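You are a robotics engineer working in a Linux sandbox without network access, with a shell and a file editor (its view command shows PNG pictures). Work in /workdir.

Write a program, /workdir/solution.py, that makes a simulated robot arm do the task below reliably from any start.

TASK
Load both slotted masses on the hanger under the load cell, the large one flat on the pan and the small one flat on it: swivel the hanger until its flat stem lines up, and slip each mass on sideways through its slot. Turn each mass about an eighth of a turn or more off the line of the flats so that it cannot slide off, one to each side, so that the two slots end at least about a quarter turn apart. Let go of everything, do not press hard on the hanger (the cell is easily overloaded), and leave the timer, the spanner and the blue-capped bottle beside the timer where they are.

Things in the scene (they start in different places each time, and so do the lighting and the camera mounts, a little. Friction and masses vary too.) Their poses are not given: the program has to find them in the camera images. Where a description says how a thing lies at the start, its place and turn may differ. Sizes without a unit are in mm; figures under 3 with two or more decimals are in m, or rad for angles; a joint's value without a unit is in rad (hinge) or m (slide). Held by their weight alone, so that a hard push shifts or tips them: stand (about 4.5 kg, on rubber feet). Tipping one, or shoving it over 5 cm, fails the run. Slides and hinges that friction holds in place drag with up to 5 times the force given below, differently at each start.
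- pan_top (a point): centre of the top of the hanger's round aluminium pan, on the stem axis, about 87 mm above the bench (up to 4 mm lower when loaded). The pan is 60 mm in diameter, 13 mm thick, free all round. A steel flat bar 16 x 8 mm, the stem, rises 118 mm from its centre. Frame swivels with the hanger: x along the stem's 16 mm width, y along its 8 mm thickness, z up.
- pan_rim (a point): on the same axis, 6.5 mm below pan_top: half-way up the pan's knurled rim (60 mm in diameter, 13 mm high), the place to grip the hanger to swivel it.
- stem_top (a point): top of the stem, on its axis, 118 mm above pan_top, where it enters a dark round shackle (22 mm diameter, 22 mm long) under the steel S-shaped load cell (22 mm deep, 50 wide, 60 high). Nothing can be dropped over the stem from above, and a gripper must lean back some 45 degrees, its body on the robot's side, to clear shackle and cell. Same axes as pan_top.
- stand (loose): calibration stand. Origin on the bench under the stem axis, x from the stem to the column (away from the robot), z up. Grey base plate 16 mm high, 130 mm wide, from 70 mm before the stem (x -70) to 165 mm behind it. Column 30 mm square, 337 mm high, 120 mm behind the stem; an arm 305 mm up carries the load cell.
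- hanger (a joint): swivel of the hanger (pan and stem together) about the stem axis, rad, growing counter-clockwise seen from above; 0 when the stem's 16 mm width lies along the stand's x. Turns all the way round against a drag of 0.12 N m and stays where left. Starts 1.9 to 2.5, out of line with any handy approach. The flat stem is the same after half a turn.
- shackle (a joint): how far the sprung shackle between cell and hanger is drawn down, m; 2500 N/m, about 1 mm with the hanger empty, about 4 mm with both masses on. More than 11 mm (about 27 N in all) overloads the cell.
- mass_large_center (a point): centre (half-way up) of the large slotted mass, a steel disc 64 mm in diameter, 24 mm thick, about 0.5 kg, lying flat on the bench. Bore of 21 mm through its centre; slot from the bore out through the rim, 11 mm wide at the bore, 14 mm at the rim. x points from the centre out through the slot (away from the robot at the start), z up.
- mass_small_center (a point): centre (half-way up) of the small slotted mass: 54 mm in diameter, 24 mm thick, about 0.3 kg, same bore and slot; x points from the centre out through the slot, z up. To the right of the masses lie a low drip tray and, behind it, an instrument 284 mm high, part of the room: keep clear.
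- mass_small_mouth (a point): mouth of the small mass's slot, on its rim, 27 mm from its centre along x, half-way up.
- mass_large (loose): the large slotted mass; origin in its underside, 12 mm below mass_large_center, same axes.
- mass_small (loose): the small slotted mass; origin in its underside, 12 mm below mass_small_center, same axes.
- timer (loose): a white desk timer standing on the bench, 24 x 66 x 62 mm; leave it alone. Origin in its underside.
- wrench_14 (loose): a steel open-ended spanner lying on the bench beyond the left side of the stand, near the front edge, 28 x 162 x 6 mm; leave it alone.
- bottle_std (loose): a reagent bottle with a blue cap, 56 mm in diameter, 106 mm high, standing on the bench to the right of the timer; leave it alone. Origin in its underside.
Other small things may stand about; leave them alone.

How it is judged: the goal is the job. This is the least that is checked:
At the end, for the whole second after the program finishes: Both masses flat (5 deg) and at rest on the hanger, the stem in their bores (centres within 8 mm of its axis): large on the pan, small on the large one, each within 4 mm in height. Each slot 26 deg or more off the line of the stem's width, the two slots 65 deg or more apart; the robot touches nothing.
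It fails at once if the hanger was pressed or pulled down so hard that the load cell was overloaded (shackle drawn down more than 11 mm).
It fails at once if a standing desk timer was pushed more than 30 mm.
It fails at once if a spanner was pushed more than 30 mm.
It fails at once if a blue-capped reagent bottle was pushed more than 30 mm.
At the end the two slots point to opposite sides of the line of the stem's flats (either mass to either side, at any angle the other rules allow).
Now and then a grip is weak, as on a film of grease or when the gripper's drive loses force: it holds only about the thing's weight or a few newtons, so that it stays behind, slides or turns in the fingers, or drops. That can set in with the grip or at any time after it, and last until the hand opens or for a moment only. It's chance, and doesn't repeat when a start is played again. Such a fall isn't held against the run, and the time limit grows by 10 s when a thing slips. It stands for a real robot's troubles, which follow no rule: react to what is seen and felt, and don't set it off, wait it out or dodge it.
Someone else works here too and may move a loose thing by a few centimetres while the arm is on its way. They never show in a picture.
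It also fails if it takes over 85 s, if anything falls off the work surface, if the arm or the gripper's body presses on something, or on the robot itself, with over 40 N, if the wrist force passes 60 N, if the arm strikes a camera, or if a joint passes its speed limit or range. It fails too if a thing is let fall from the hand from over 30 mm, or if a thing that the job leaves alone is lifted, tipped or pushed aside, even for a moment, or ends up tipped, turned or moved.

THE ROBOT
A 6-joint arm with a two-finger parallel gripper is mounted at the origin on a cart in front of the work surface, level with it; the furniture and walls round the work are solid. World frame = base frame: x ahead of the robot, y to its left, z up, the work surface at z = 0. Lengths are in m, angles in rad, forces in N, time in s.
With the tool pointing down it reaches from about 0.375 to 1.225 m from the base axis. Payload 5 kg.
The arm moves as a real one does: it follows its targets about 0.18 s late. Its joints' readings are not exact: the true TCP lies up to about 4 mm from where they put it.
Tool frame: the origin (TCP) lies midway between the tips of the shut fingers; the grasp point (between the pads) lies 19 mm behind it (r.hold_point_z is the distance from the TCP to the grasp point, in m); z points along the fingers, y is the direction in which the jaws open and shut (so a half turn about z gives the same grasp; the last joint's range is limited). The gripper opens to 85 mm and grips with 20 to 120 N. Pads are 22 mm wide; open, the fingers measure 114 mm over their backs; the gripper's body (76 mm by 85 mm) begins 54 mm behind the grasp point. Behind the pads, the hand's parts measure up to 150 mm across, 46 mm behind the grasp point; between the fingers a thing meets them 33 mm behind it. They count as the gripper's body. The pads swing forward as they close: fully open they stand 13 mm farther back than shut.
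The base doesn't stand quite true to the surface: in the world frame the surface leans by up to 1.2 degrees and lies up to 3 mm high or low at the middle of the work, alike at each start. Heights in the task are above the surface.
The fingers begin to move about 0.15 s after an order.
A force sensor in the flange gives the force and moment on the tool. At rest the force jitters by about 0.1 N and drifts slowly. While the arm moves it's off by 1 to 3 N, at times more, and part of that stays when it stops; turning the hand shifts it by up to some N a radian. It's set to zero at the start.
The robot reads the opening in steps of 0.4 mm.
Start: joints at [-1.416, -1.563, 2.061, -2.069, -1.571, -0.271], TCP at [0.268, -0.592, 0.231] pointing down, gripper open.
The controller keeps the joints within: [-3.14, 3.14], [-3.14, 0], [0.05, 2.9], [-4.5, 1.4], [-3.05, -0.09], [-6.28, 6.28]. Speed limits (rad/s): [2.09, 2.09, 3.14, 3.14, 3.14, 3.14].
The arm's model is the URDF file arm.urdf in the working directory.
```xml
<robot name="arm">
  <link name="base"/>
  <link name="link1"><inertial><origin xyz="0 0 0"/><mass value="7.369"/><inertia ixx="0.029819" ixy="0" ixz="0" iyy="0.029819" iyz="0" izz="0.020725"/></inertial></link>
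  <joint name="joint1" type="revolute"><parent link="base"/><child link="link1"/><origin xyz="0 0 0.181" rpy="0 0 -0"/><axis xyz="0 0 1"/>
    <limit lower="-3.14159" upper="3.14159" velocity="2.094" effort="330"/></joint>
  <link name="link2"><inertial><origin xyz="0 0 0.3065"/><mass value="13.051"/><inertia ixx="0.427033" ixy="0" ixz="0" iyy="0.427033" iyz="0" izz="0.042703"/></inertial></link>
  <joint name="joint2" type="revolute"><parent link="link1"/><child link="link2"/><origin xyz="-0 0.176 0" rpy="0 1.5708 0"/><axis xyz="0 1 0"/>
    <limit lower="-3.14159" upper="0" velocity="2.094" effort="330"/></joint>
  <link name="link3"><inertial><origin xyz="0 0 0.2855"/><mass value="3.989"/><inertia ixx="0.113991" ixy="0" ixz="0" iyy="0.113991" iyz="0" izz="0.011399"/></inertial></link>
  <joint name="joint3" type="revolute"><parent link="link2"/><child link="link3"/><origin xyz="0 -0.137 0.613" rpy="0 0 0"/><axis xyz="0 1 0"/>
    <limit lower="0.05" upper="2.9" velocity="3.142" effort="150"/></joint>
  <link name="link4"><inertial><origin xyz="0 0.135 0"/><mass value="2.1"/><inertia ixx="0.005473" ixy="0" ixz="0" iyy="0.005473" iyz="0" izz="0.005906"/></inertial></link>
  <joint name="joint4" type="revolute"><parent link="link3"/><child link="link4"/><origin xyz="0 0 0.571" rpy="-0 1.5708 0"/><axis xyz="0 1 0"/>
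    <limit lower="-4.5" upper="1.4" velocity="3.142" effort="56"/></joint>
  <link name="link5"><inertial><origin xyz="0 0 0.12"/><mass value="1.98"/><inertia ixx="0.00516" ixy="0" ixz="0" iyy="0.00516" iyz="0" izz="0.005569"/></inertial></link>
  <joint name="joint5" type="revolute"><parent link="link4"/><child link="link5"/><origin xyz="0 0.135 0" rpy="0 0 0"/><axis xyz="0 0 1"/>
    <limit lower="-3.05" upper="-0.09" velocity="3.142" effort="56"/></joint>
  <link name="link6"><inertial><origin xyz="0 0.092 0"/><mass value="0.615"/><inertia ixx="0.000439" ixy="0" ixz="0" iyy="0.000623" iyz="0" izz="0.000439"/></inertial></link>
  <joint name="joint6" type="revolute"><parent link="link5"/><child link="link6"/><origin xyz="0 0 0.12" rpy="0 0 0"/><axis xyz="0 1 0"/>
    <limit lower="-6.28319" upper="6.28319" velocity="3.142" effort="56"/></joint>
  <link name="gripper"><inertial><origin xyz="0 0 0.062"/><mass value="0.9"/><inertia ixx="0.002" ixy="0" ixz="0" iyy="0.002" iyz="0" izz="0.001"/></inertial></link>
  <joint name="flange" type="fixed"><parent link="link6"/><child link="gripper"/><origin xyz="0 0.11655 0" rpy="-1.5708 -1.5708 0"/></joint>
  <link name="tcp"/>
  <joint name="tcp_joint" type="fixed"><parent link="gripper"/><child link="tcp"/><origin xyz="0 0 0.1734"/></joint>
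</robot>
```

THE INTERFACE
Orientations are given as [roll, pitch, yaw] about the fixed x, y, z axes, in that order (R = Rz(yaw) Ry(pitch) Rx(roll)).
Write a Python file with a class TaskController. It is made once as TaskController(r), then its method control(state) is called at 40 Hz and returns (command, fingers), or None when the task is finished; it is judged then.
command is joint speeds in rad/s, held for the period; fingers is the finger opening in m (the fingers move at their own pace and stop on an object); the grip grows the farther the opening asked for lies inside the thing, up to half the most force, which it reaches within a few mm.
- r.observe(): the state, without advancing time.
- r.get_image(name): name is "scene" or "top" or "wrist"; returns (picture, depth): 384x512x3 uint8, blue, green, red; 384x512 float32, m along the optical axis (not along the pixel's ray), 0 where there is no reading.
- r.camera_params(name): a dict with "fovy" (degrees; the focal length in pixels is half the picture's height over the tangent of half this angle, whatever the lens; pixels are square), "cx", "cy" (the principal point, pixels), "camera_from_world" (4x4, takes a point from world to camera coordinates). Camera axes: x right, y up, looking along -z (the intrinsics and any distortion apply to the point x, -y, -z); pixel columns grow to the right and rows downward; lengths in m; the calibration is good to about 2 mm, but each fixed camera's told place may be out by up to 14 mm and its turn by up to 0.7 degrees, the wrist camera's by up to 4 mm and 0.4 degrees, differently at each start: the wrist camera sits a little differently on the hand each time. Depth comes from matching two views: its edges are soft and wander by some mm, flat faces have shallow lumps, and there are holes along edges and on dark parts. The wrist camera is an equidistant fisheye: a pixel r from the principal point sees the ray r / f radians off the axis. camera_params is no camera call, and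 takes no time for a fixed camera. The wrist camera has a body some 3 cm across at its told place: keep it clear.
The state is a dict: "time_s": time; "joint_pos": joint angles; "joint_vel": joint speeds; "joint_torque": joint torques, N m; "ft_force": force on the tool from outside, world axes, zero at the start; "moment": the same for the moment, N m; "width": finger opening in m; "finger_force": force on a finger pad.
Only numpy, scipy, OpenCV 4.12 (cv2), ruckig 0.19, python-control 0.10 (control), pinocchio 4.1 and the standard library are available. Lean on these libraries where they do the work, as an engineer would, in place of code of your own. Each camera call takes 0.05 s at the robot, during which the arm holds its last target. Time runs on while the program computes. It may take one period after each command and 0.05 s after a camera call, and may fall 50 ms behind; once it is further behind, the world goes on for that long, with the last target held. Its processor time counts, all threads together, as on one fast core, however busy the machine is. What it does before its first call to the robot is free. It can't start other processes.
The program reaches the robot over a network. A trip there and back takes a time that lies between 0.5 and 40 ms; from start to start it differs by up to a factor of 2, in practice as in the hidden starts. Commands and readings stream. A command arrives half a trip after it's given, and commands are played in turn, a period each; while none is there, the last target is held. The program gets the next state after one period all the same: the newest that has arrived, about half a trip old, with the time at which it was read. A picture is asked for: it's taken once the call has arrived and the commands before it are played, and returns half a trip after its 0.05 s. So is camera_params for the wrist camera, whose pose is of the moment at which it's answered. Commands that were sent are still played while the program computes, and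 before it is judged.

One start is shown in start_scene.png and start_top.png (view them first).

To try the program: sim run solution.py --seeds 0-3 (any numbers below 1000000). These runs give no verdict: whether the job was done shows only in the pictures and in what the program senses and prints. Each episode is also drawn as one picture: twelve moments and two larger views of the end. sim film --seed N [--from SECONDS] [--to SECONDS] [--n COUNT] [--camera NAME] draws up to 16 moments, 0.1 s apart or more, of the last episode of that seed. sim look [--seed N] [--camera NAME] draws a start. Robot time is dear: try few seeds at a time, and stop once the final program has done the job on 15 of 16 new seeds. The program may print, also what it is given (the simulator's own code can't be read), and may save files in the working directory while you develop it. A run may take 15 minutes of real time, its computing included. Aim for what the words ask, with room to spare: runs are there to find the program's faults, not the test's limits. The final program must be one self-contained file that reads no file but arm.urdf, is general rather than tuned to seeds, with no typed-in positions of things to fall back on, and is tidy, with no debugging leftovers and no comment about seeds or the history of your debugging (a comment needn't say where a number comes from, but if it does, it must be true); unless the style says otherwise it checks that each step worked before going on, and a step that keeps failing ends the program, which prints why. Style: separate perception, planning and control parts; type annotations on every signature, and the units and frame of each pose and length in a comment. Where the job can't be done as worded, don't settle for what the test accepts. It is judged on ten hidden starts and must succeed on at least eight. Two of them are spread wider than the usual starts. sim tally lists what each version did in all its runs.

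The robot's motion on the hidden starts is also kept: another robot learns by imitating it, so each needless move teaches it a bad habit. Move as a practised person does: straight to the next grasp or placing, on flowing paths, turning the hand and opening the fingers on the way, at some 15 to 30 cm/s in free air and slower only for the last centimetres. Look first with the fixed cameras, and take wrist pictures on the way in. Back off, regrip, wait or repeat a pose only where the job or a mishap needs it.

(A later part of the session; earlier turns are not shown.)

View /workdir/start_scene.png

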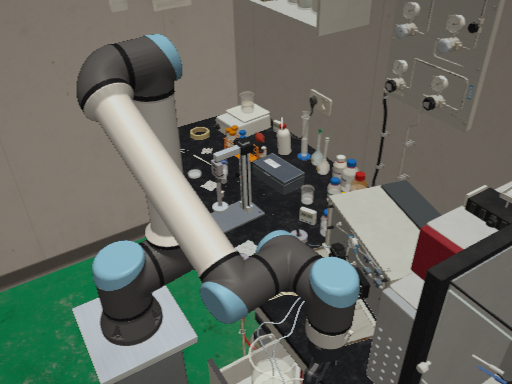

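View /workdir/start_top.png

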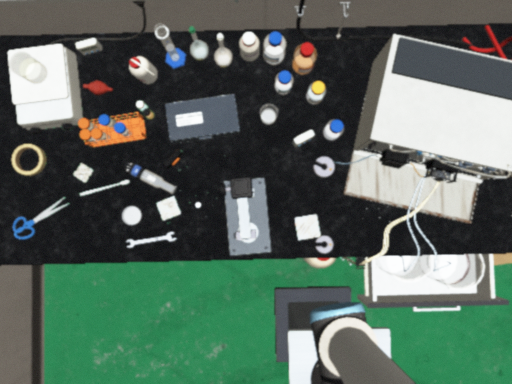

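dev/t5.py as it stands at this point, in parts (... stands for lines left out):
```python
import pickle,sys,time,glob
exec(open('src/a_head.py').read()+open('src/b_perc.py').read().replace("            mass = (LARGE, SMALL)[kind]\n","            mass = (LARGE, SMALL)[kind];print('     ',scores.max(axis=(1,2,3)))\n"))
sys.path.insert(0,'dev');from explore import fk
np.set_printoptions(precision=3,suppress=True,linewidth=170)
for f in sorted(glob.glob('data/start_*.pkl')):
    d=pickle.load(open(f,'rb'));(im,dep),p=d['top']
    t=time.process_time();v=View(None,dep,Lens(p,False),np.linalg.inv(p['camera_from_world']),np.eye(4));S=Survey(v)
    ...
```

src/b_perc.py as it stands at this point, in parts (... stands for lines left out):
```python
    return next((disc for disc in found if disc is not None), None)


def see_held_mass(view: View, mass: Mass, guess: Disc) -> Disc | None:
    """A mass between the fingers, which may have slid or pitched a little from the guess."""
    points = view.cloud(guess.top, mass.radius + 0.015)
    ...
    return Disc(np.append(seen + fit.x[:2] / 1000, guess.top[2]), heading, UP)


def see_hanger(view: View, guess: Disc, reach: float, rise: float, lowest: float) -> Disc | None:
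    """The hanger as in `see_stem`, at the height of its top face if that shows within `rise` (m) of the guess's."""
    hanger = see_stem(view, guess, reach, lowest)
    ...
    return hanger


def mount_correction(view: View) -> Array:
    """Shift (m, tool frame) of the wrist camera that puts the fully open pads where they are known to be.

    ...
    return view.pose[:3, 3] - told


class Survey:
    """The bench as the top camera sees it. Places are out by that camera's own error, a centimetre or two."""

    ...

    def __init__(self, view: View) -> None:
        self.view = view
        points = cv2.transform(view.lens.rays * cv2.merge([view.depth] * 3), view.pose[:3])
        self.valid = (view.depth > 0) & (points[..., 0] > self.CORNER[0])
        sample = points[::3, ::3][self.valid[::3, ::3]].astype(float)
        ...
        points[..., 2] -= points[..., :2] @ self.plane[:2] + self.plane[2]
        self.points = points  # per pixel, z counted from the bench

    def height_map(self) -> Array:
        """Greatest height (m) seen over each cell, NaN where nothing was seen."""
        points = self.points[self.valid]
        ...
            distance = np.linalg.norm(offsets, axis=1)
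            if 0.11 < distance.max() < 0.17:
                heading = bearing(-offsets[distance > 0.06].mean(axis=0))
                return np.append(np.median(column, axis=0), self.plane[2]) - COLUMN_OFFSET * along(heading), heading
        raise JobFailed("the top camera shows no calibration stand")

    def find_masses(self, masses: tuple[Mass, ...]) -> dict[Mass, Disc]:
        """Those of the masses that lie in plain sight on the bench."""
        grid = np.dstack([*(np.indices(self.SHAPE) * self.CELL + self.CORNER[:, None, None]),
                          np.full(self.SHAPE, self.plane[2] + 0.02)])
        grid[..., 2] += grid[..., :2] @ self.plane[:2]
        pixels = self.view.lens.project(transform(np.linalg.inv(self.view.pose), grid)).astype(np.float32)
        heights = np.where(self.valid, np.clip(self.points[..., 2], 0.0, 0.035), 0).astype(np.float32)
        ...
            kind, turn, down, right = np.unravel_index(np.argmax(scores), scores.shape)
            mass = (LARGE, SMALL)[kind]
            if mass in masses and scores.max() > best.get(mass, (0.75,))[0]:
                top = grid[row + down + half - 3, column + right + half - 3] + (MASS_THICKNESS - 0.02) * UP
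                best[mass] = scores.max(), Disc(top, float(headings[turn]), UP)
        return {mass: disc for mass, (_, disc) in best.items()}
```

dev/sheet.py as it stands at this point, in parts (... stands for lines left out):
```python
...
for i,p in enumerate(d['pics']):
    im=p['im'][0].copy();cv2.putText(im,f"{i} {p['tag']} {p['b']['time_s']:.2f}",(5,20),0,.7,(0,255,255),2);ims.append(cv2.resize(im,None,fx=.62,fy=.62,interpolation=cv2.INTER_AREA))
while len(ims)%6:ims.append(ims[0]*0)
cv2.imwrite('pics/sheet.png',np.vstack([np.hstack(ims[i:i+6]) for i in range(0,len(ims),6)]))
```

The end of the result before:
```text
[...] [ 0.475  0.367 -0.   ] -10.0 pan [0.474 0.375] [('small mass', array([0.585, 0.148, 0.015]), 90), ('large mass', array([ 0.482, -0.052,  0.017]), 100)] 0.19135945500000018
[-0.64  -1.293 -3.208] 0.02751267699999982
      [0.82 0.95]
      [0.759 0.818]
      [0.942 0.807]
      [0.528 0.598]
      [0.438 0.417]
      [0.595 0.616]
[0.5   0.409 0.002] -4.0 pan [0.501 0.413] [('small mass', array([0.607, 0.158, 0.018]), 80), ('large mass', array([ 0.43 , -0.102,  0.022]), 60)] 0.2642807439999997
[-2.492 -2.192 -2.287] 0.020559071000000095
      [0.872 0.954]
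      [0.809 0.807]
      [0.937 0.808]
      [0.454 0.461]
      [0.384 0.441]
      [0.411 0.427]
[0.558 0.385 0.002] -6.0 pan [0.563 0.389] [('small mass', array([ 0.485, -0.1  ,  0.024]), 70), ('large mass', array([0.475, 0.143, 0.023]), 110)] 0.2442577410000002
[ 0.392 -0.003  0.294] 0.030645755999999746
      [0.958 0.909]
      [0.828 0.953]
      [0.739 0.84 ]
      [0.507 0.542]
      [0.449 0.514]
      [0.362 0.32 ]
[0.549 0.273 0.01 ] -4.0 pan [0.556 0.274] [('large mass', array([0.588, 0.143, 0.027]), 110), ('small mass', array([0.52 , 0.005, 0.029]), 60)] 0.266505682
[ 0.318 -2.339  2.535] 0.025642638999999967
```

```bash
cd /workdir; python - <<'E'
s=open('src/b_perc.py').read()
s=s.replace('''class Survey:''','''def bench_plane(view: View) -> Array:
    """Coefficients of the bench's plane z = a x + b y + c (m) in the frame that the top view is posed in."""
    depth = view.depth[::3, ::3]
    points = transform(view.pose, (view.lens.rays[::3, ::3] * depth[..., None])[depth > 0])
    points = points[(np.abs(points[:, 2]) < 0.04) & (points[:, 0] > Survey.CORNER[0])]
    return fit_plane(points, (0.02, 0.01, 0.006, 0.005, 0.005))[0]


class Survey:''')
old=s[s.index('        points = cv2.transform(view.lens.rays * cv2'):s.index('    def height_map')]
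s=s.replace(old,'''        self.level = float(bench_plane(view)[2])  # m, z of the bench's surface
        self.points = cv2.transform(view.lens.rays * cv2.merge([view.depth] * 3), view.pose[:3])  # m, per pixel
        self.points[..., 2] -= self.level
        self.valid = (view.depth > 0) & (self.points[..., 0] > self.CORNER[0])

''')
s=s.replace("self.plane[2]) - COLUMN","self.level) - COLUMN")
s=s.replace('''        grid = np.dstack([*(np.indices(self.SHAPE) * self.CELL + self.CORNER[:, None, None]),
                          np.full(self.SHAPE, self.plane[2] + 0.02)])
        grid[..., 2] += grid[..., :2] @ self.plane[:2]
''','''        grid = np.dstack([*(np.indices(self.SHAPE) * self.CELL + self.CORNER[:, None, None]),
                          np.full(self.SHAPE, self.level + MASS_THICKNESS)])
''')
s=s.replace(" + (MASS_THICKNESS - 0.02) * UP","").replace("(0.75,)","(0.87,)").replace("axis=(0,)","axis=0")
open('src/b_perc.py','w').write(s)
E
cat > src/c_plan.py <<'E'


# ======================================================================================================
# Planning
# ======================================================================================================
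# A hand pose is a vector of 8: the place of a point (m, bench), the hand's heading and its lean from
# pointing straight down (rad), and where that same point lies in the tool frame (m). The jaws stay level.
# With the point on the axis of a held disc, a change of heading alone turns the disc on the spot.

PLACE, HEADING, LEAN, POINT = np.s_[:3], 3, 4, np.s_[5:]

WORK_LEAN = np.radians(52)  # keeps the wrist camera clear of the load cell
STEEP_LEAN = np.radians(20)  # for moving a mass about on the bench
LOCK_TURN = np.radians(52)  # of each slot off the line of the stem's width
HOVER = 0.004  # m between a mass and what it slides over
STANDOFF = 0.040  # m between the stem's axis and the rim of a mass that is lined up with it
WRIST_LENGTH = 0.290  # m from the TCP back to the centre of the wrist
BLOCKED = 20.0  # a cost from which on a pose or a plan is not to be used


def hand_axes(poses: Array) -> Array:
    """Rotation(s) (..., 3, 3), bench from tool, of hand pose(s)."""
    forward, lean = along(poses[..., HEADING]), poses[..., LEAN, None]
    x_axis = np.cos(lean) * forward + np.sin(lean) * UP
    z_axis = np.sin(lean) * forward - np.cos(lean) * UP
    return np.stack([x_axis, -along(poses[..., HEADING] + np.pi / 2), z_axis], axis=-1)


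def hand_points(poses: Array, points: Array) -> Array:
    """Where tool-frame points (n, 3) lie (m, shape (..., n, 3)) with the hand at the pose(s)."""
    return poses[..., None, PLACE] + (points - poses[..., None, POINT]) @ np.swapaxes(hand_axes(poses), -1, -2)


def moved(pose: Array, shift: Array) -> Array:
    """The hand pose shifted by a vector (m)."""
    return pose + np.concatenate([shift, np.zeros(5)])


def backed_off(pose: Array, back: float, up: float) -> Array:
    """The hand pose drawn back against its heading and raised (m)."""
    return moved(pose, up * UP - back * along(pose[HEADING]))


@dataclass(frozen=True)
class Grip:
    """How a level disc sits in the hand."""
    point: Array  # m, tool frame: centre of the top face
    lean: float  # rad, of the hand
    skew: float  # rad, the disc's heading less the hand's

    @staticmethod
    def planned(radius: float, skew: float, lean: float = WORK_LEAN) -> Grip:
        """The rim just inside the pads' tips, whose lower corners stay 5 mm above a mass's underside."""
        back, rise = 0.007, MASS_THICKNESS - 0.005 - PAD_HALF_WIDTH * np.sin(lean)  # from the middle of a tip
        setback = PAD_SETBACK * (2 * radius / FULL_OPENING) ** 2.7  # the pads swing on an arc
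        point = [rise * np.sin(lean) - back * np.cos(lean), 0.0, -setback - back * np.sin(lean) - rise * np.cos(lean)]
        return Grip(np.array(point), lean, skew)

    @staticmethod
    def measured(in_tool: Array) -> Grip:
        """From the 4x4 pose of the disc's top face in the tool frame."""
        slot, _, normal, point = in_tool[:3].T
        lean = float(np.arctan2(normal[0], -normal[2]))
        return Grip(point, lean, float(np.arctan2(-slot[1], slot[0] * np.cos(lean) + slot[2] * np.sin(lean))))

    def in_tool(self) -> Array:
        """4x4 pose of the disc's top face in the tool frame."""
        pose = np.eye(4)
        pose[:3, :3] = hand_axes(self.pose(np.zeros(3), 0.0)).T
        pose[:3, 3] = self.point
        return pose

    def pose(self, top: Array, heading: float) -> Array:
        """The hand pose that puts the disc's top at this place (m) with this heading (rad)."""
        return np.concatenate([top, [heading - self.skew, self.lean], self.point])


def hand_outline(opening: float) -> Array:
    """Points (m, tool frame) spread over the fingers at this opening (m), the gripper, the camera and the wrist."""
    half = opening / 2
    pads = [(x, y, z) for x in (-0.011, 0.011) for y in (half, half + 0.014) for z in (-0.008, -0.03)]
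    knuckles = [(x, y, z) for x in (-0.02, 0.02) for y in (0.025, 0.05, half + 0.033) for z in (-0.06, -0.09)]
    body = [(x, y, z) for x, y in ((-0.04, 0.0), (-0.033, 0.03), (0.0, 0.045), (0.04, 0.02)) for z in (-0.075, -0.11, -0.15)]
    wrist = [(x, y, z) for x, y in ((-0.055, 0.0), (-0.04, 0.04), (0.0, 0.06)) for z in (-0.2, -0.25, -0.3, -0.35)]
    side = np.array(pads + knuckles + body + wrist + [(0.085, 0.02, -0.13)])
    return np.unique(np.vstack([side, side * [1, -1, 1]]), axis=0)


def opening_for(radius: float) -> float:
    """Finger opening (m) with room on both sides of a disc."""
    return min(FULL_OPENING, 2 * radius + 0.022)


def reach_cost(poses: Array) -> Array:
    """Cost of hand pose(s) for bringing the wrist near the base's axis, where the arm folds onto itself."""
    wrist = hand_points(poses, np.array([[0.0, 0.0, -WRIST_LENGTH]]))[..., 0, :]
    radius = np.hypot(wrist[..., 0], wrist[..., 1])
    return 30 * np.maximum(0.38 - radius, 0) + 2000 * np.maximum(0.33 - radius, 0)


class World:
    """What is known of the bench: a height map, the hanger and the masses still lying about."""

    def __init__(self, survey: Survey) -> None:
        foot, self.stand_heading = survey.find_stand()  # m, rad
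        self.hanger = Disc(foot + PAN_HEIGHT * UP, 0.0, UP)  # its top is that of the pan or of the load on it
        self.masses = survey.find_masses((LARGE, SMALL))
        for mass in (LARGE, SMALL):
            if mass not in self.masses:
                raise JobFailed(f"the top camera shows no {mass.name}")
        self.level = survey.level  # m, z of the bench's surface
        self.bias = np.zeros(3)  # m, to be added to places from the top camera

        # The masses and the tall parts of the stand leave the map; `clash_cost` puts them where they were last seen.
        heights = survey.height_map()
        cells = np.dstack([*(np.indices(survey.SHAPE) * survey.CELL + survey.CORNER[:, None, None])])
        ahead, aside = np.moveaxis((cells - foot[:2]) @ plane_pose(foot, UP, self.stand_heading)[:2, :2], -1, 0)
        heights[(np.abs(ahead - 0.05) < 0.14) & (np.abs(aside) < 0.11) & (heights > 0.02)] = 0.0
        heights[(np.abs(ahead - 0.0475) < 0.1175) & (np.abs(aside) < 0.065)] = 0.016  # the base plate
        for mass, disc in self.masses.items():
            heights[np.linalg.norm(cells - disc.top[:2], axis=-1) < mass.radius + 0.008] = 0.0
        heights = np.nan_to_num(heights)
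        self.bare = ndimage.minimum_filter(np.abs(heights) < 0.012, 37)  # cells with room for a mass about them
        heights[heights < 0.012] = -1.0
        self.tight = ndimage.maximum_filter(heights, 5)
        self.roomy = ndimage.maximum_filter(heights, 21)

    def correct(self, hanger: Disc) -> None:
        """Take the wrist camera's first sight of the empty hanger as the measure of the top camera's error."""
        self.bias = hanger.top - self.hanger.top
        self.level += self.bias[2]
        for disc in self.masses.values():
            disc.top += self.bias

    def cells(self, points: Array) -> tuple[Array, Array]:
        """Indices into the maps of the points (m)."""
        index = ((points[..., :2] - self.bias[:2] - Survey.CORNER) / Survey.CELL).astype(int)
        return np.clip(index[..., 0], 0, Survey.SHAPE[0] - 1), np.clip(index[..., 1], 0, Survey.SHAPE[1] - 1)

    def clash_cost(self, poses: Array, outline_points: Array, without: Mass | None) -> Array:
        """Cost of hand pose(s) for bringing the tool-frame points (m) near or into anything but this mass."""
        points = hand_points(poses, outline_points).astype(np.float32)
        cells, height = self.cells(points), points[..., 2] - self.level
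        cost = 3000 * np.maximum(self.tight[cells] + 0.002 - height, 0) + 60 * np.clip(self.roomy[cells] + 0.015 - height, 0, 0.03)
        stem = self.hanger.top
        posts = [(stem, 0.032, 0.07, stem[2] - self.level), (stem, 0.011, 0.07, 0.23), (stem, 0.027, 0.225, 0.33),
                 (stem + COLUMN_OFFSET * along(self.stand_heading), 0.028, 0.0, 0.36)]  # axis, radius, bottom, top
        posts += [(disc.top, mass.radius, 0.0, disc.top[2] - self.level) for mass, disc in self.masses.items() if mass != without]
        for axis, radius, bottom, top in posts:
            gap = np.maximum(np.hypot(points[..., 0] - np.float32(axis[0]), points[..., 1] - np.float32(axis[1])) - radius,
                             np.maximum(height - top, bottom - height))
            cost = np.maximum(cost, 4000 * np.maximum(0.003 - gap, 0) + 150 * np.maximum(0.02 - gap, 0))
        return cost.max(axis=-1)


def above(pose: Array) -> Array:
    """The hand pose from which the fingers come down on a mass that they grip at the given pose."""
    return backed_off(pose, 0.02, 0.045)


def grasp_costs(world: World, mass: Mass, poses: Array) -> Array:
    """Cost of gripping a mass at each of the hand poses."""
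    hovers = np.array([above(pose) for pose in poses])
    both = np.array([poses, hovers])
    return (world.clash_cost(both, hand_outline(opening_for(mass.radius)), mass) + reach_cost(both)).max(axis=0)


def stand_costs(world: World, first: Array, last: Array) -> Array:
    """Cost of turning the leaning hand about the stem from one heading (rad) to another."""
    headings = np.radians(np.arange(-180, 181, 2.0))
    grip = Grip.planned(PAN_RADIUS, 0.0)
    poses = np.tile(grip.pose(world.hanger.top, 0.0), (len(headings), 1))
    poses[:, HEADING] = headings
    round_the_side = np.abs(headings - world.stand_heading)  # the column is in the way beyond a quarter turn
    costs = reach_cost(poses) + 4 * np.maximum(round_the_side - 1.3, 0) + 300 * np.maximum(round_the_side - 1.7, 0)
    return np.interp(np.linspace(first, last, 9), headings, costs).max(axis=0)


SKEWS = np.radians([-42, -36, -30, -24, 24, 30, 36, 42.0])  # the slot stays clear of the pads and in the camera's sight


def skew_costs(world: World, mass: Mass, disc: Disc, lines: Array, side: int) -> Array:
    """Cost (lines, SKEWS) of picking the mass up, sliding it on along each line (rad) and turning it to this side."""
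    picks = np.array([Grip.planned(mass.radius, skew).pose(disc.top, disc.heading) for skew in SKEWS])
    sliding = lines[:, None] - SKEWS
    return (grasp_costs(world, mass, picks) + 1.5 * np.abs(np.abs(SKEWS) - 0.55)
            + stand_costs(world, sliding, sliding + side * LOCK_TURN))


@dataclass(frozen=True)
class Plan:
    line: float  # rad, heading along which the masses slide on
    swivel: float  # rad, turn of the hanger that brings its stem onto that line
    pan_heading: float  # rad, of the hand as it grips the pan
    sides: dict[Mass, int]  # +1: the slot turns counter-clockwise off the line


def plan_job(world: World, hand_heading: float) -> Plan:
    """The line, the swivel and the sides that keep the hand clear of things with the least turning."""
    lines = world.stand_heading + np.radians(np.arange(-40, 71, 5.0))
    starts = np.radians(np.arange(-90, 91, 5.0))
    swivels = wrap(lines - world.hanger.heading, np.pi)
    ends = starts + swivels[:, None]
    first_pick = world.masses[LARGE].heading - 0.6
    swivel_costs = (stand_costs(world, np.broadcast_to(starts, ends.shape), ends) + 0.3 * np.abs(starts - hand_heading)
                    + 0.3 * np.abs(ends - first_pick) + 0.8 * np.abs(swivels[:, None]))
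    costs = np.tile(swivel_costs.min(axis=1), (2, 1))
    for row, side in enumerate((1, -1)):
        costs[row] -= 0.3 * side * np.sign(world.masses[SMALL].heading - lines)  # leave towards the second mass
        for mass, turn in ((LARGE, side), (SMALL, -side)):
            disc = world.masses[mass]
            relaid = BLOCKED / 2 + stand_costs(world, lines - 0.55, lines - 0.55 + turn * LOCK_TURN)
            costs[row] += np.minimum(skew_costs(world, mass, disc, lines, turn).min(axis=1), relaid)
            costs[row] += 0.5 * np.abs(wrap(disc.heading - lines))
    row, best = np.unravel_index(np.argmin(costs), costs.shape)
    side = (1, -1)[row]
    return Plan(lines[best], swivels[best], starts[np.argmin(swivel_costs[best])], {LARGE: side, SMALL: -side})


def plan_pick(world: World, mass: Mass, line: float, side: int) -> Grip | None:
    """The best grip with which the mass can be both picked up and loaded; None if there is none."""
    disc = world.masses[mass]
    costs = skew_costs(world, mass, disc, np.array([line]), side)[0]
    return Grip.planned(mass.radius, SKEWS[np.argmin(costs)]) if costs.min() < BLOCKED and disc.tilt < 0.08 else None


def plan_relay(world: World, mass: Mass, line: float, side: int, home: Array) -> tuple[Grip, Disc]:
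    """A steep grip on an awkwardly lying mass, and a handy way to lay it down near `home` (m, centre of its top)."""
    disc = world.masses[mass]
    spots = [home + 0.04 * np.array([i, j, 0]) for i in range(-2, 3) for j in range(-2, 3)]
    spots = [spot for spot in spots if world.bare[world.cells(spot)]] or [home]
    options = [Disc(spot, heading, UP) for spot in spots for heading in line + np.radians([0, 40, 80])]
    target = min(options, key=lambda option: skew_costs(world, mass, option, np.array([line]), side).min()
                 + 10 * np.linalg.norm(option.top - home) + 0.5 * abs(wrap(option.heading - disc.heading)))
    skews = np.radians([*range(-50, 51, 20), *range(130, 231, 20)])  # the pads stay off the slot
    grips = [Grip.planned(mass.radius, skew, lean) for skew in skews for lean in (STEEP_LEAN, WORK_LEAN)]
    picks = np.array([grip.pose(disc.top, disc.heading) for grip in grips])
    picks[:, HEADING] = wrap(picks[:, HEADING])
    places = picks.copy()
    places[:, PLACE] = target.top
    places[:, HEADING] += wrap(target.heading - disc.heading)
    costs = sum(grasp_costs(world, mass, poses) + 3 * np.maximum(np.abs(poses[:, HEADING]) - 1.5, 0) for poses in (picks, places))
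    if costs.min() > 2 * BLOCKED:
        raise JobFailed(f"the {mass.name} lies where the hand cannot get at it")
    return grips[np.argmin(costs)], target


def plan_route(world: World, start: Array, goal: Array, outline_points: Array, without: Mass | None) -> list[Array]:
    """Hand poses that lead to the goal: straight if that is clear, else by the cheapest one detour."""
    middle, span = (start + goal) / 2, goal[PLACE] - start[PLACE]
    aside, share = along(bearing(span) + np.pi / 2), np.linspace(0, 1, 9)[1:, None, None]

    def costs(vias: Array) -> Array:
        poses = np.concatenate([start + share * (vias - start), vias + share[:-1] * (goal - vias)])
        hazards = world.clash_cost(poses, outline_points, without) + reach_cost(poses)
        length = np.linalg.norm(vias[:, PLACE] - start[PLACE], axis=1) + np.linalg.norm(vias[:, PLACE] - goal[PLACE], axis=1)
        return hazards.max(axis=0) + hazards.mean(axis=0) + 15 * length

    if costs(middle[None])[0] < 15 * np.linalg.norm(span) + 1.5:
        return [goal]
    vias = np.array([moved(middle, side * aside + rise * UP) for side in (0, -0.04, 0.04, -0.09, 0.09) for rise in (0, 0.03, 0.07)])
    return [vias[np.argmin(costs(vias))], goal]
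E
cat > src/d_ctrl.py <<'E'


# ======================================================================================================
# Control
# ======================================================================================================

FAST, NEAR, SLIDE, TOUCH = 0.28, 0.10, 0.05, 0.015  # m/s: in free air, on the last stretch, over the stem, feeling
TURN_RATE = 0.9  # rad/s
JOINT_LOWER = np.array([-3.14, -3.14, 0.05, -4.5, -3.05, -6.28])  # rad
JOINT_UPPER = np.array([3.14, 0.0, 2.9, 1.4, -0.09, 6.28])  # rad
JOINT_SPEED = 0.8 * np.array([2.09, 2.09, 3.14, 3.14, 3.14, 3.14])  # rad/s


class Arm:
    """Kinematics in the bench frame, and the joint targets sent so far."""

    def __init__(self, joints: Array, bench_from_world: Array) -> None:
        self.model = pin.buildModelFromUrdf("arm.urdf")
        self.data = self.model.createData()
        self.tcp = self.model.getFrameId("tcp")
        self.bench_from_world = bench_from_world  # 4x4
        self.target = joints.copy()  # rad

    def tool_pose(self, joints: Array) -> Array:
        """4x4, bench from tool."""
        pin.framesForwardKinematics(self.model, self.data, joints)
        return self.bench_from_world @ self.data.oMf[self.tcp].homogeneous

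    def hand_pose(self, joints: Array, point: Array) -> Array:
        """The hand pose, of the given tool-frame point (m), at these joint angles."""
        pose = self.tool_pose(joints)
        lean = np.arctan2(pose[2, 0], -pose[2, 2])
        return np.concatenate([transform(pose, point), [wrap(bearing(pose[:3, 1]) + np.pi / 2), lean], point])

    def speeds_to(self, pose: Array) -> Array:
        """Joint speeds (rad/s) that bring the target to the hand pose in one period."""
        axes = hand_axes(pose)
        tcp = pose[PLACE] - axes @ pose[POINT]
        joints = self.target
        for _ in range(2):
            now = self.tool_pose(joints)
            error = np.concatenate([now[:3, :3].T @ (tcp - now[:3, 3]), pin.log3(now[:3, :3].T @ axes)])
            jacobian = pin.computeFrameJacobian(self.model, self.data, joints, self.tcp, pin.LOCAL)
            joints = joints + np.linalg.solve(jacobian.T @ jacobian + 1e-5 * np.eye(6), jacobian.T @ error)
        speeds = (np.clip(joints, JOINT_LOWER + 0.01, JOINT_UPPER - 0.01) - self.target) / PERIOD
        speeds /= max(1.0, np.abs(speeds / JOINT_SPEED).max())
        self.target = self.target + speeds * PERIOD
        return speeds


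@dataclass
class Leg:
    goal: Array  # hand pose
    speed: float  # m/s


class Path:
    """A leading pose runs along straight legs at steady speeds; the hand gets its smoothed trail."""

    KERNEL = np.hanning(20)[1:-1] / np.hanning(20).sum()

    def __init__(self, pose: Array) -> None:
        self.legs: deque[Leg] = deque()
        self.lead = pose.copy()
        self.trail = np.tile(pose, (len(self.KERNEL), 1))

    @property
    def pose(self) -> Array:
        """The hand pose now commanded."""
        return self.KERNEL @ self.trail

    @property
    def end(self) -> Array:
        """The hand pose at the end of the last leg."""
        return self.legs[-1].goal if self.legs else self.lead

    @property
    def moving(self) -> bool:
        return bool(self.legs) or np.abs(self.pose - self.lead).max() > 1e-4

    def add(self, goal: Array, speed: float) -> None:
        """Append a leg; the hand turns the short way."""
        goal = goal.copy()
        goal[HEADING] = self.end[HEADING] + wrap(goal[HEADING] - self.end[HEADING])
        self.legs.append(Leg(goal, speed))

    def retarget(self, goal: Array, legs: int) -> None:
        """End at this hand pose instead, carrying the last so many legs along."""
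        change = goal - self.end
        change[HEADING] = wrap(change[HEADING])
        for leg in list(self.legs)[-legs:]:
            leg.goal = leg.goal + change
        if len(self.legs) < legs:
            self.lead = self.lead + change

    def nudge(self, shift: Array) -> None:
        """Shift the whole path at once by a vector (m)."""
        self.lead, self.trail = moved(self.lead, shift), moved(self.trail, shift)
        for leg in self.legs:
            leg.goal = moved(leg.goal, shift)

    def stop_at(self, pose: Array) -> None:
        """Drop the path and hold this hand pose."""
        self.legs.clear()
        self.lead, self.trail = pose.copy(), np.tile(pose, (len(self.KERNEL), 1))

    def advance(self) -> Array:
        """The hand pose for the next period."""
        time_left = PERIOD
        while self.legs and time_left > 0:
            leg = self.legs[0]
            change = leg.goal - self.lead
            duration = max(np.linalg.norm(change[PLACE]) / leg.speed, np.abs(change[[HEADING, LEAN]]).max() / TURN_RATE)
            if duration > time_left:
                self.lead = self.lead + change * time_left / duration
            else:
                self.lead = self.legs.popleft().goal
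            time_left -= duration
        self.trail = np.vstack([self.trail[1:], self.lead])
        return self.pose


class ForceSense:
    """Contact force (N, bench frame), less the sensor's own bias, which turns with the hand."""

    def __init__(self, start_axes: Array) -> None:
        self.start_axes = start_axes  # 3x3, bench from tool when the sensor was zeroed
        self.normal_matrix, self.normal_vector = 0.1 * np.eye(3), np.zeros(3)
        self.learning = True
        self.recent: deque[Array] = deque([np.zeros(3)] * 10, maxlen=10)
        self.zero = np.zeros(3)

    def update(self, reading: Array, axes: Array) -> None:
        """Take a reading (N) with the tool's axes (3x3, bench from tool)."""
        turned = axes - self.start_axes
        if self.learning:
            self.normal_matrix += turned.T @ turned
            self.normal_vector += turned.T @ reading
        self.recent.append(reading - turned @ np.linalg.solve(self.normal_matrix, self.normal_vector))

    def tare(self) -> None:
        """Count the present load as none. The hand has not touched anything before the first tare."""
        self.learning = False
        self.zero = np.mean(self.recent, axis=0)

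    @property
    def force(self) -> Array:
        return (self.recent[-1] + self.recent[-2]) / 2 - self.zero


class Robot:
    """The arm, the fingers and the senses."""

    def __init__(self, link: Any) -> None:
        self.link = link
        self.state: State = link.observe()
        joints = self.state["joint_pos"]
        params = link.camera_params("top")
        self.top_lens = Lens(params, fisheye=False)
        depth = link.get_image("top")[1]
        in_world = View(depth, depth, self.top_lens, np.linalg.inv(params["camera_from_world"]), np.eye(4))
        bench_from_world = np.linalg.inv(plane_pose(np.zeros(3), normal_of(bench_plane(in_world)), 0.0))
        self.first_top_view = replace(in_world, pose=bench_from_world @ in_world.pose)
        self.arm = Arm(joints, bench_from_world)

        params = link.camera_params("wrist")
        self.wrist_lens = Lens(params, fisheye=True)
        self.mount = np.linalg.inv(self.arm.tool_pose(joints)) @ bench_from_world @ np.linalg.inv(params["camera_from_world"])
        shift = mount_correction(replace(self.wrist_view(), pose=self.mount, hand=np.eye(4)))
        if np.abs(shift).max() < 0.007:
            self.mount[:3, 3] += shift  # 4x4, tool from camera

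        self.path = Path(self.arm.hand_pose(joints, np.zeros(3)))
        self.sense = ForceSense(self.arm.tool_pose(joints)[:3, :3])
        self.opening = FULL_OPENING  # m, asked of the fingers

    def read(self, state: State) -> None:
        self.state = state
        self.sense.update(self.arm.bench_from_world[:3, :3] @ state["ft_force"], self.arm.tool_pose(state["joint_pos"])[:3, :3])

    def command(self) -> tuple[Array, float]:
        """Joint speeds (rad/s) and finger opening (m) for this period."""
        return self.arm.speeds_to(self.path.advance()), self.opening

    def hand_pose(self) -> Array:
        """The hand pose as the joints read it."""
        commanded = self.path.pose
        pose = self.arm.hand_pose(self.state["joint_pos"], commanded[POINT])
        pose[HEADING] = commanded[HEADING] + wrap(pose[HEADING] - commanded[HEADING])
        return pose

    def top_view(self) -> View:
        return replace(self.first_top_view, depth=self.link.get_image("top")[1])

    def wrist_view(self) -> View:
        """A wrist picture, posed by the joints as they were at the start of its 0.05 s."""
        before = self.link.observe()
        picture, depth = self.link.get_image("wrist")
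        after = self.link.observe()
        share = max(0.0, 1 - 0.05 / max(after["time_s"] - before["time_s"], 0.05))
        hand = self.arm.tool_pose(before["joint_pos"] + share * (after["joint_pos"] - before["joint_pos"]))
        return View(cv2.cvtColor(picture, cv2.COLOR_BGR2GRAY), depth, self.wrist_lens, hand @ self.mount, hand)

    def wait(self, duration: float) -> Steps[None]:
        for _ in range(round(duration / PERIOD)):
            yield

    def until_legs_left(self, count: int) -> Steps[None]:
        while len(self.path.legs) > count:
            yield

    def until_within(self, distance: float) -> Steps[None]:
        """Go on until the hand is this near (m) the end of its path, or has stopped."""
        while self.path.moving and np.linalg.norm(self.hand_pose()[PLACE] - self.path.end[PLACE]) > distance:
            yield

    def finish_path(self) -> Steps[None]:
        while self.path.moving:
            yield

    def give_way(self, directions: Array) -> None:
        """Yield for one period to the contact force, in the directions that the 3x3 projection keeps."""
        force = directions @ self.sense.force
        size = np.linalg.norm(force)
        if size > 2.0:
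            self.path.nudge(force / size * min(0.0006 * (size - 2.0), 0.008) * PERIOD)

    def finish_gently(self, directions: Array, limit: float) -> Steps[bool]:
        """Follow the path, giving way in the given directions; stop and return False at a force over `limit` (N)."""
        while self.path.moving:
            if np.linalg.norm(self.sense.force) > limit:
                self.path.stop_at(self.hand_pose())
                return False
            self.give_way(directions)
            yield
        return True

    def close_on(self, radius: float, directions: Array) -> Steps[bool]:
        """Grip a disc of this radius (m), giving way in the given directions; whether it is between the pads."""
        self.opening = 2 * radius - 0.012
        widths = deque([np.inf], maxlen=4)
        for period in range(60):
            yield
            self.give_way(directions)
            widths.append(self.state["width"])
            if period > 10 and widths[0] - widths[-1] < 0.0005 and widths[-1] < 2 * radius + 0.006:
                break
        return self.holds(radius)

    def holds(self, radius: float) -> bool:
        """Whether the fingers stand as they do on a disc of this radius (m)."""
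        return abs(self.state["width"] - 2 * radius) < 0.005

    def let_go(self, radius: float) -> Steps[None]:
        """Open, until the pads are clear of a disc of this radius (m)."""
        self.opening = opening_for(radius)
        for _ in range(40):
            yield
            if self.state["width"] > min(2 * radius + 0.004, self.opening):
                break
E
cat > src/e_job.py <<'E'


# ======================================================================================================
# The job
# ======================================================================================================

LEVEL = np.diag([1.0, 1.0, 0.0])  # projections for `Robot.give_way`
RIGID = np.zeros((3, 3))


class Mishap(Exception):
    """A step went wrong in a way that may be put right."""


class Job:
    def __init__(self, robot: Robot) -> None:
        self.robot, self.path = robot, robot.path
        self.world = World(Survey(robot.first_top_view))
        self.plan: Plan
        self.line = 0.0  # rad, heading along which the masses slide on
        self.grip: Grip | None = None  # of the mass in the hand, as last seen
        self.home: Disc  # where that mass was first picked up

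    def run(self) -> Steps[None]:
        yield from self.swivel_hanger()
        for mass in (LARGE, SMALL):
            yield from self.load(mass)
        yield from self.robot.finish_path()
        yield from self.robot.wait(0.2)

    def note(self, message: object) -> None:
        print(f"{self.robot.state['time_s']:5.1f} s: {message}")

    def travel(self, goal: Array, outline_points: Array, without: Mass | None = None) -> None:
        """Add the legs that lead through free air to the hand pose."""
        goal = goal.copy()
        goal[HEADING] = self.path.end[HEADING] + wrap(goal[HEADING] - self.path.end[HEADING])
        for pose in plan_route(self.world, self.path.end, goal, outline_points, without):
            self.path.add(pose, FAST)

    # ---- The hanger -------------------------------------------------------------------------------

    def swivel_hanger(self) -> Steps[None]:
        """Turn the stem onto the planned line by the pan's rim."""
        robot, world = self.robot, self.world
        grip = Grip.planned(PAN_RADIUS, 0.0)
        yield from self.find_hanger(grip)
        for _ in range(4):
            yield from robot.until_within(0.03)
            self.look_at_empty_hanger(0.05)
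            self.path.retarget(grip.pose(world.hanger.top, self.plan.pan_heading), 2)
            yield from robot.finish_path()
            robot.sense.tare()
            if (yield from robot.close_on(PAN_RADIUS, LEVEL)):
                turned = self.path.end.copy()
                turned[HEADING] += wrap(self.plan.line - world.hanger.heading - self.plan.swivel, np.pi) + self.plan.swivel
                self.path.add(turned, SLIDE)
                yield from robot.finish_gently(LEVEL, 20.0)
                yield from robot.wait(0.1)
            yield from robot.let_go(PAN_RADIUS)
            self.look_at_empty_hanger(0.03)
            error = wrap(world.hanger.heading - self.plan.line, np.pi)
            if abs(error) < 0.15:
                self.line = world.hanger.heading = self.plan.line + error
                self.path.add(backed_off(self.path.end, 0.06, 0.01), 1.5 * NEAR)
                return
            self.note(f"the stem is still {np.degrees(error):.0f} degrees off the line")
            self.plan = plan_job(world, self.path.end[HEADING])
            self.path.add(grip.pose(world.hanger.top, self.plan.pan_heading), NEAR)
        raise JobFailed("the hanger will not swivel")

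    def find_hanger(self, grip: Grip) -> Steps[None]:
        """Set off for the pan, place things with the wrist camera on the way, plan the job and close in."""
        robot, world = self.robot, self.world
        world.hanger.heading = world.stand_heading + 2.2  # the middle of its starting range, until it is seen
        self.plan = plan_job(world, 0.0)
        hand = hand_outline(FULL_OPENING)
        self.travel(backed_off(grip.pose(world.hanger.top, self.plan.pan_heading), 0.09, 0.03), hand)
        for distance in (0.2, 0.14, 0.08, 0.0):
            yield from robot.until_within(distance)
            view = robot.wrist_view()
            hanger = see_hanger(view, world.hanger, 0.07, 0.025, 0.04)
            if hanger is not None:
                break
        else:
            raise JobFailed("the wrist camera shows no hanger where the top camera shows the stand")
        world.correct(hanger)
        world.hanger = hanger
        yield
        self.plan = plan_job(world, self.plan.pan_heading)
        at_pan = grip.pose(hanger.top, self.plan.pan_heading)
        self.path.retarget(backed_off(at_pan, 0.07, 0.02), 1)
        self.path.add(at_pan, NEAR)
        yield from robot.until_within(0.085)
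        self.look_at_empty_hanger(0.06)
        self.path.retarget(grip.pose(world.hanger.top, self.plan.pan_heading), 2)

    def look_at_empty_hanger(self, reach: float) -> None:
        hanger = see_hanger(self.robot.wrist_view(), self.world.hanger, reach, 0.02, 0.03)
        if hanger is None:
            raise JobFailed("the wrist camera has lost sight of the hanger")
        self.world.hanger = hanger

    # ---- One mass ---------------------------------------------------------------------------------

    def load(self, mass: Mass) -> Steps[None]:
        """Put the mass on the hanger and turn it off the line, starting over from wherever a mishap leaves it."""
        world = self.world
        self.home = replace(world.masses[mass])
        on_hanger = False
        for _ in range(6):
            try:
                if on_hanger:
                    yield from self.grip_on_hanger(mass)
                else:
                    yield from self.fetch(mass)
                yield from self.slide_on(mass)
                yield from self.turn_and_release(mass)
                return
            except Mishap as mishap:
                self.note(mishap)
                on_hanger = yield from self.recover(mass)
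        raise JobFailed(f"loading the {mass.name} keeps going wrong")

    def fetch(self, mass: Mass) -> Steps[None]:
        """Pick the mass up from the bench and bring it before the stem."""
        world, side = self.world, self.plan.sides[mass]
        grip = plan_pick(world, mass, self.line, side)
        if grip is None:
            yield from self.relay(mass)
            grip = plan_pick(world, mass, self.line, side)
            if grip is None:
                raise JobFailed(f"there is no room to pick up the {mass.name}")
        yield from self.pick(mass, grip)
        self.travel(self.at_stem(mass, mass.radius + STANDOFF), self.laden_outline(mass), mass)
        self.path.add(self.at_stem(mass, mass.radius + 0.018), NEAR)
        self.path.add(self.at_stem(mass, 0.0), SLIDE)
        yield from self.robot.wait(0.6)
        self.look_at_held(self.robot.wrist_view(), mass)
        self.path.retarget(self.at_stem(mass, 0.0), 3)
        for distance, reach in ((0.14, 0.06), (mass.radius + 0.024, 0.05)):
            yield from self.robot.until_within(distance)
            self.look_at_both(mass, reach)
            self.path.retarget(self.at_stem(mass, 0.0), 3)

    def pick(self, mass: Mass, grip: Grip) -> Steps[None]:
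        """Grip the mass on the bench, following it with the wrist camera on the way in, and start to lift it."""
        robot, world = self.robot, self.world

        def goal() -> Array:
            return grip.pose(world.masses[mass].top, world.masses[mass].heading)

        robot.opening = opening_for(mass.radius)
        self.travel(above(goal()), hand_outline(robot.opening))
        self.path.add(goal(), NEAR)
        seen = False
        for distance in (0.15, 0.085, 0.04):
            yield from robot.until_within(distance)
            yield
            disc = see_mass(robot.wrist_view(), mass, world.masses[mass], 0.055, 0.01)
            seen = disc is not None
            if seen:
                jump = np.linalg.norm(disc.top - world.masses[mass].top)
                world.masses[mass] = disc
                if distance < 0.05 and jump > 0.008:
                    raise Mishap(f"the {mass.name} has moved")
                self.path.retarget(goal(), 2)
        if not seen:
            raise Mishap(f"the {mass.name} is not where it was")
        yield from robot.finish_path()
        if not (yield from robot.close_on(mass.radius, RIGID)):
            raise Mishap(f"the fingers missed the {mass.name}")
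        self.grip = grip
        self.path.add(moved(self.path.end, 0.03 * UP), 1.5 * NEAR)

    def laden_outline(self, mass: Mass) -> Array:
        """Points (m, tool frame) on the hand and on the underside of the mass it holds."""
        underside = mass.radius * along(np.arange(12) * np.pi / 6) - MASS_THICKNESS * UP
        return np.vstack([hand_outline(2 * mass.radius), transform(self.grip.in_tool(), underside)])

    def at_stem(self, mass: Mass, short: float, turn: float = 0.0, height: float = HOVER) -> Array:
        """Hand pose with the held mass `short` of the stem's axis and `height` over its seat (m), turned off the line."""
        top = self.world.hanger.top + (MASS_THICKNESS + height) * UP - short * along(self.line)
        return self.grip.pose(top, self.line + turn)

    def look_at_held(self, view: View, mass: Mass) -> Disc:
        """Update how the mass sits in the hand and return its pose, unless it is gone or too far out of true."""
        disc = see_held_mass(view, mass, Disc.at(view.hand @ self.grip.in_tool())) if self.robot.holds(mass.radius) else None
        if disc is None:
            raise Mishap(f"the {mass.name} has slipped from its place in the fingers")
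        self.grip = Grip.measured(np.linalg.inv(view.hand) @ disc.pose)
        shift = np.linalg.norm(self.grip.point - Grip.planned(mass.radius, 0.0).point)
        if not -0.06 < self.grip.lean - WORK_LEAN < 0.1 or shift > 0.006 or abs(self.grip.skew) > 0.87:
            raise Mishap(f"the {mass.name} has shifted in the fingers")
        return disc

    def look_at_both(self, mass: Mass, reach: float) -> Disc:
        """Update the held mass and the hanger from one picture, in which the arm's own errors cancel."""
        view = self.robot.wrist_view()
        disc = self.look_at_held(view, mass)
        hanger = see_hanger(view, self.world.hanger, reach, 0.0035, MASS_THICKNESS + HOVER + 0.008)
        if hanger is not None:
            self.world.hanger, self.line = hanger, hanger.heading
        return disc

    def slide_on(self, mass: Mass) -> Steps[None]:
        """Follow the path over the stem, giving way sideways, until the stem stands in the bore."""
        robot = self.robot
        robot.sense.tare()
        across = along(self.line + np.pi / 2)
        if not (yield from robot.finish_gently(np.outer(across, across), 10.0)):
            raise Mishap(f"the {mass.name} caught on the hanger")
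        disc = self.look_at_both(mass, 0.03)
        if np.linalg.norm((disc.top - self.world.hanger.top)[:2]) > 0.005:
            raise Mishap(f"the stem is not in the {mass.name}'s bore")

    def turn_and_release(self, mass: Mass) -> Steps[None]:
        """Turn the mass about the stem, set it down, let go and check how it lies."""
        robot, world, side = self.robot, self.world, self.plan.sides[mass]
        sag = mass.weight / 2500  # m, of the sprung shackle
        self.path.add(self.at_stem(mass, 0.0, wrap(self.path.end[HEADING] + self.grip.skew - self.line)), SLIDE)
        self.path.add(self.at_stem(mass, 0.0, side * LOCK_TURN, HOVER / 2), SLIDE)
        self.path.add(self.at_stem(mass, 0.0, side * LOCK_TURN, -sag / 2), TOUCH)
        if not (yield from robot.finish_gently(LEVEL, 15.0)):
            raise Mishap(f"the {mass.name} jammed on the stem")
        yield from robot.let_go(mass.radius)
        self.grip = None
        self.path.add(backed_off(self.path.end, 0.06, 0.015), 1.5 * NEAR)
        yield from robot.wait(0.4)
        view = robot.wrist_view()
        disc = see_mass(view, mass, Disc(world.hanger.top + (MASS_THICKNESS - sag) * UP, 0.0, UP), 0.01, 0.006)
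        hanger = see_stem(view, world.hanger, 0.03, MASS_THICKNESS + 0.008) or world.hanger
        if disc is None or disc.tilt > 0.06 or np.linalg.norm((disc.top - hanger.top)[:2]) > 0.005:
            raise Mishap(f"the {mass.name} does not lie flat about the stem")
        turn = side * wrap(disc.heading - hanger.heading)
        if turn < np.radians(43):
            raise Mishap(f"the {mass.name}'s slot is only {np.degrees(turn):.0f} degrees off the line")
        self.note(f"the {mass.name} is on, its slot {np.degrees(side * turn):+.0f} degrees off the line")
        world.hanger, self.line = replace(hanger, top=np.append(hanger.top[:2], disc.top[2])), hanger.heading
        del world.masses[mass]

    def recover(self, mass: Mass) -> Steps[bool]:
        raise JobFailed("no recovery")


class TaskController:
    def __init__(self, r: Any) -> None:
        self.robot = Robot(r)
        self.steps = self.work()

    def work(self) -> Steps[None]:
        try:
            yield from Job(self.robot).run()
        except JobFailed as failure:
            print(f"Giving up: {failure}.")
            self.robot.path.legs.clear()
            yield from self.robot.finish_path()

    def control(self, state: State) -> tuple[Array, float] | None:
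        """Joint speeds (rad/s) and finger opening (m) for one period, or None when the job is over."""
        self.robot.read(state)
        try:
            next(self.steps)
        except StopIteration:
            return None
        return self.robot.command()
E
cat > dev/tail.py <<'E'

# ---- development logging
import pickle, time as _time, traceback
_LOG=dict(ticks=[],views=[],calls=[])
_wv=Robot.wrist_view
def _wv2(self):
    v=_wv(self);_LOG['views'].append(dict(t=self.state['time_s'],grey=v.grey,depth=v.depth,pose=v.pose,hand=v.hand));return v
Robot.wrist_view=_wv2
def _f(x):
    if isinstance(x,Disc):return f"top {np.round(x.top*1e3,1)} h {np.degrees(x.heading):.1f} tilt {np.degrees(x.tilt):.1f}"
    if isinstance(x,Grip):return f"pt {np.round(x.point*1e3,1)} lean {np.degrees(x.lean):.1f} skew {np.degrees(x.skew):.1f}"
    if isinstance(x,Plan):return f"line {np.degrees(x.line):.0f} swivel {np.degrees(x.swivel):.0f} pan {np.degrees(x.pan_heading):.0f} side {x.sides[LARGE]}"
    if isinstance(x,list):return str([np.round(p[:5],2).tolist() for p in x])
    if isinstance(x,tuple):return ' | '.join(map(_f,x))
    return str(x)
def _spy(name):
    f=globals()[name]
    def g(*a,**k):
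        t=_time.process_time();o=f(*a,**k);t=_time.process_time()-t
        extra=''
        if name=='see_held_mass' and o is not None:extra=_f(Grip.measured(np.linalg.inv(a[0].hand)@o.pose))
        _LOG['calls'].append((_LOG['ticks'][-1][0] if _LOG['ticks'] else 0,name,len(_LOG['views'])-1,f"{_f(o)} {extra} [{t*1e3:.0f}ms]",[x for x in a if isinstance(x,(Disc,Mass,float))]));return o
    globals()[name]=g
for _n in['see_hanger','see_mass','see_held_mass','plan_job','plan_pick','plan_route','plan_relay','mount_correction']:_spy(_n)
_ctl=TaskController.control
def _ctl2(self,st):
    try:o=_ctl(self,st)
    except Exception:print(traceback.format_exc());o=None
    r=self.robot
    _LOG['ticks'].append((st['time_s'],r.path.pose,r.hand_pose(),r.sense.force,st['width'],st['finger_force'],st['joint_pos'],st['moment']))
    if o is None:
        _LOG['top']=(r.first_top_view.depth,r.first_top_view.pose)
        _LOG['calls']=[c[:4]+([(x.top,x.heading,x.normal) if isinstance(x,Disc) else (x.name if isinstance(x,Mass) else x) for x in c[4]],) for c in _LOG['calls']]
        fn=f'/workdir/data/run_{_time.time()%1e5:.2f}.pkl';pickle.dump(_LOG,open(fn,'wb'));print('LOG',fn)
    return o
TaskController.control=_ctl2
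E
cat > dev/build.sh <<'E'
cd /workdir; cat src/[a-e]_*.py > solution.py; cat solution.py dev/tail.py > dev/logged.py
E
cat > dev/show.py <<'E'
import pickle,sys,numpy as np,cv2
L=pickle.load(open(sys.argv[1],'rb'))
np.set_printoptions(precision=1,suppress=True,linewidth=170)
for c in L['calls']:print('%.2f'%c[0],c[1],c[2],c[3])
T=L['ticks'];t=np.array([x[0] for x in T]);F=np.array([x[3] for x in T]);H=np.array([x[2] for x in T]);W=np.array([x[4] for x in T]);G=np.array([x[5] for x in T])
print('gaps',[(round(a,1),round(b,2)) for a,b in zip(t[:-1].tolist(),np.diff(t).tolist()) if b>.11],'t0',t[0])
im=np.full((900,1900,3),255,np.uint8);X=(t/t[-1]*1850+40).astype(int)
def pl(y,base,sc,c):cv2.polylines(im,[np.c_[X,base-y*sc].astype(np.int32)],False,c,1)
for s in range(int(t[-1])+1):
    x=int(s/t[-1]*1850+40);cv2.line(im,(x,0),(x,900),(230,230,230));cv2.putText(im,str(s),(x,890),0,.45,(0,0,0))
for k in(-10,-5,0,5,10):pl(t*0+k,200,14,(200,200,200))
for k,c in enumerate([(0,0,255),(0,160,0),(255,0,0)]):pl(F[:,k],200,14,c)
v=np.r_[0,np.linalg.norm(np.diff(H[:,:3],axis=0),axis=1)/np.maximum(np.diff(t),1e-3)]
for k in(0,.1,.2,.3):pl(t*0+k,620,700,(200,200,200))
pl(v,620,700,(0,0,0));pl(np.degrees(H[:,3]),520,1,(255,0,255));pl(W,860,2500,(0,0,255));pl(G,860,2.5,(255,0,0));pl(H[:,2],860,1000,(0,160,0))
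cv2.imwrite('pics/plot.png',im)
ims=[]
for i,p in enumerate(L['views']):
    g=cv2.cvtColor(p['grey'][20:350,96:416],cv2.COLOR_GRAY2BGR);cv2.putText(g,f"{i} {p['t']:.2f}",(5,20),0,.7,(0,255,255),2);ims.append(g)
while len(ims)%6:ims.append(ims[0]*0)
cv2.imwrite('pics/sheet.png',np.vstack([np.hstack(ims[i:i+6]) for i in range(0,len(ims),6)]))
E
cat > dev/offline.py <<'E'
import pickle,sys,time,glob
exec(open('solution.py').read())
np.set_printoptions(precision=3,suppress=True,linewidth=170)
for f in sorted(glob.glob('data/start_*.pkl')):
    d=pickle.load(open(f,'rb'))
    class Lk:
        def observe(s):return d['state']
        def get_image(s,n):return d[n][0]
        def camera_params(s,n):return d[n][1]
    t=time.process_time();r=Robot(Lk());t1=time.process_time();j=Job(r);w=j.world;t2=time.process_time()
    w.hanger.heading=w.stand_heading+2.2;p=plan_job(w,0.);t3=time.process_time()
    print(w.hanger.top,np.degrees([p.line,p.swivel,p.pan_heading]).round(),p.sides[LARGE],np.diff([t,t1,t2,t3]))
    for m in(LARGE,SMALL):print('   ',w.masses[m].top,round(np.degrees(w.masses[m].heading)),skew_costs(w,m,w.masses[m],np.array([p.line]),p.sides[m])[0].round(1))
    t=time.process_time();print('   ',[x[:5] for x in plan_route(w,r.path.end,backed_off(Grip.planned(.03,0).pose(w.hanger.top,p.pan_heading),.09,.03),hand_outline(.085),None)],time.process_time()-t)
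E
sh dev/build.sh; OMP_NUM_THREADS=1 python dev/offline.py
```

```text
[0.552 0.255 0.107] [ 53. -61.  10.] 1 [0.094 0.326 0.015]
    [0.492 0.085 0.044] 100 [524.4 486.3 424.3 262.3   2.8   1.4   1.1   0.8]
    [0.588 0.113 0.044] 100 [302.  330.7 345.8 363.4   1.9   1.8   1.8   2.2]
    [array([ 0.452, -0.198,  0.184, -0.485,  0.454]), array([0.464, 0.24 , 0.137, 0.175, 0.908])] 0.009108345999999878
[0.528 0.352 0.105] [ 68. -61.   0.] 1 [0.057 0.32  0.015]
    [0.43  0.03  0.042] 110 [386.  346.2 290.3 258.6   1.9   1.4   1.    0.3]
    [0.64  0.155 0.042] 70 [332.9 301.8 247.9 147.2   0.2   0.    0.1   0.3]
    [array([ 0.44 , -0.138,  0.181, -0.572,  0.45 ]), array([0.438, 0.352, 0.135, 0.   , 0.908])] 0.008994555999999765
[0.537 0.378 0.102] [ 55. -61.   0.] 1 [0.028 0.232 0.013]
    [0.655 0.17  0.039] 80 [572.7 561.1 559.2 519.8   3.3   2.7   2.4   2.1]
    [ 0.473 -0.02   0.039] 90 [242.  174.5   3.3   2.5   1.4   1.3   1.3  24.1]
    [array([ 0.445, -0.124,  0.182, -0.572,  0.454]), array([0.447, 0.378, 0.132, 0.   , 0.908])] 0.005516026999999646
[0.488 0.387 0.091] [14. 59.  0.] 1 [0.029 0.246 0.014]
    [0.47  0.138 0.028] 90 [138.2   3.2   2.3   1.2   0.6   0.9   2.4  34.4]
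    [0.475 0.003 0.028] 70 [ 2.1  0.1  0.   0.2  1.   3.9 49.7 91.8]
    [array([ 0.421, -0.114,  0.178, -0.572,  0.457]), array([0.398, 0.387, 0.121, 0.   , 0.908])] 0.006824626999999861
[0.47  0.366 0.087] [ 0. 64.  0.] 1 [0.04  0.276 0.016]
    [ 0.482 -0.052  0.024] 100 [378.  297.8 289.1 256.6   1.5   1.7   1.8   1.9]
    [0.585 0.148 0.024] 90 [245.5 276.3 278.2 284.1   0.2   0.    0.4   0.9]
    [array([ 0.412, -0.124,  0.175, -0.572,  0.455]), array([0.38 , 0.366, 0.117, 0.   , 0.908])] 0.010124155999999829
[0.496 0.407 0.089] [ -4.  54. -25.] 1 [0.04  0.259 0.015]
    [ 0.43  -0.1    0.026] 60 [  2.9   1.5   1.    0.7   1.5  35.   82.5 127.2]
    [0.607 0.158 0.026] 80 [237.7 278.7 263.1 237.7   0.3   0.6   1.1   1.6]
    [array([ 0.429, -0.087,  0.175, -0.791,  0.453]), array([ 0.414,  0.445,  0.119, -0.436,  0.908])] 0.009199545999999614
[0.557 0.382 0.089] [ 4. 64.  0.] 1 [0.04  0.257 0.014]
    [0.477 0.143 0.026] 110 [38.2 21.8 67.2  2.8  0.7  0.5  1.4  1.6]
    [ 0.485 -0.1    0.026] 70 [22.1  1.9  1.2  1.8  0.4  0.1  0.7  1.9]
    [array([ 0.456, -0.124,  0.173, -0.572,  0.451]), array([0.467, 0.382, 0.119, 0.   , 0.908])] 0.0060019580000001405
[0.546 0.269 0.097] [11. 69.  0.] 1 [0.041 0.266 0.016]
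    [0.585 0.143 0.034] 100 [ 65.2 202.7 274.2 297.2   0.4   1.3   1.4   1.5]
    [0.52  0.008 0.034] 60 [ 0.3  0.6  0.6  0.7  2.   1.5 31.9 61.9]
    [array([ 0.449, -0.183,  0.176, -0.573,  0.449]), array([0.456, 0.269, 0.127, 0.   , 0.908])] 0.009787986000000082
```

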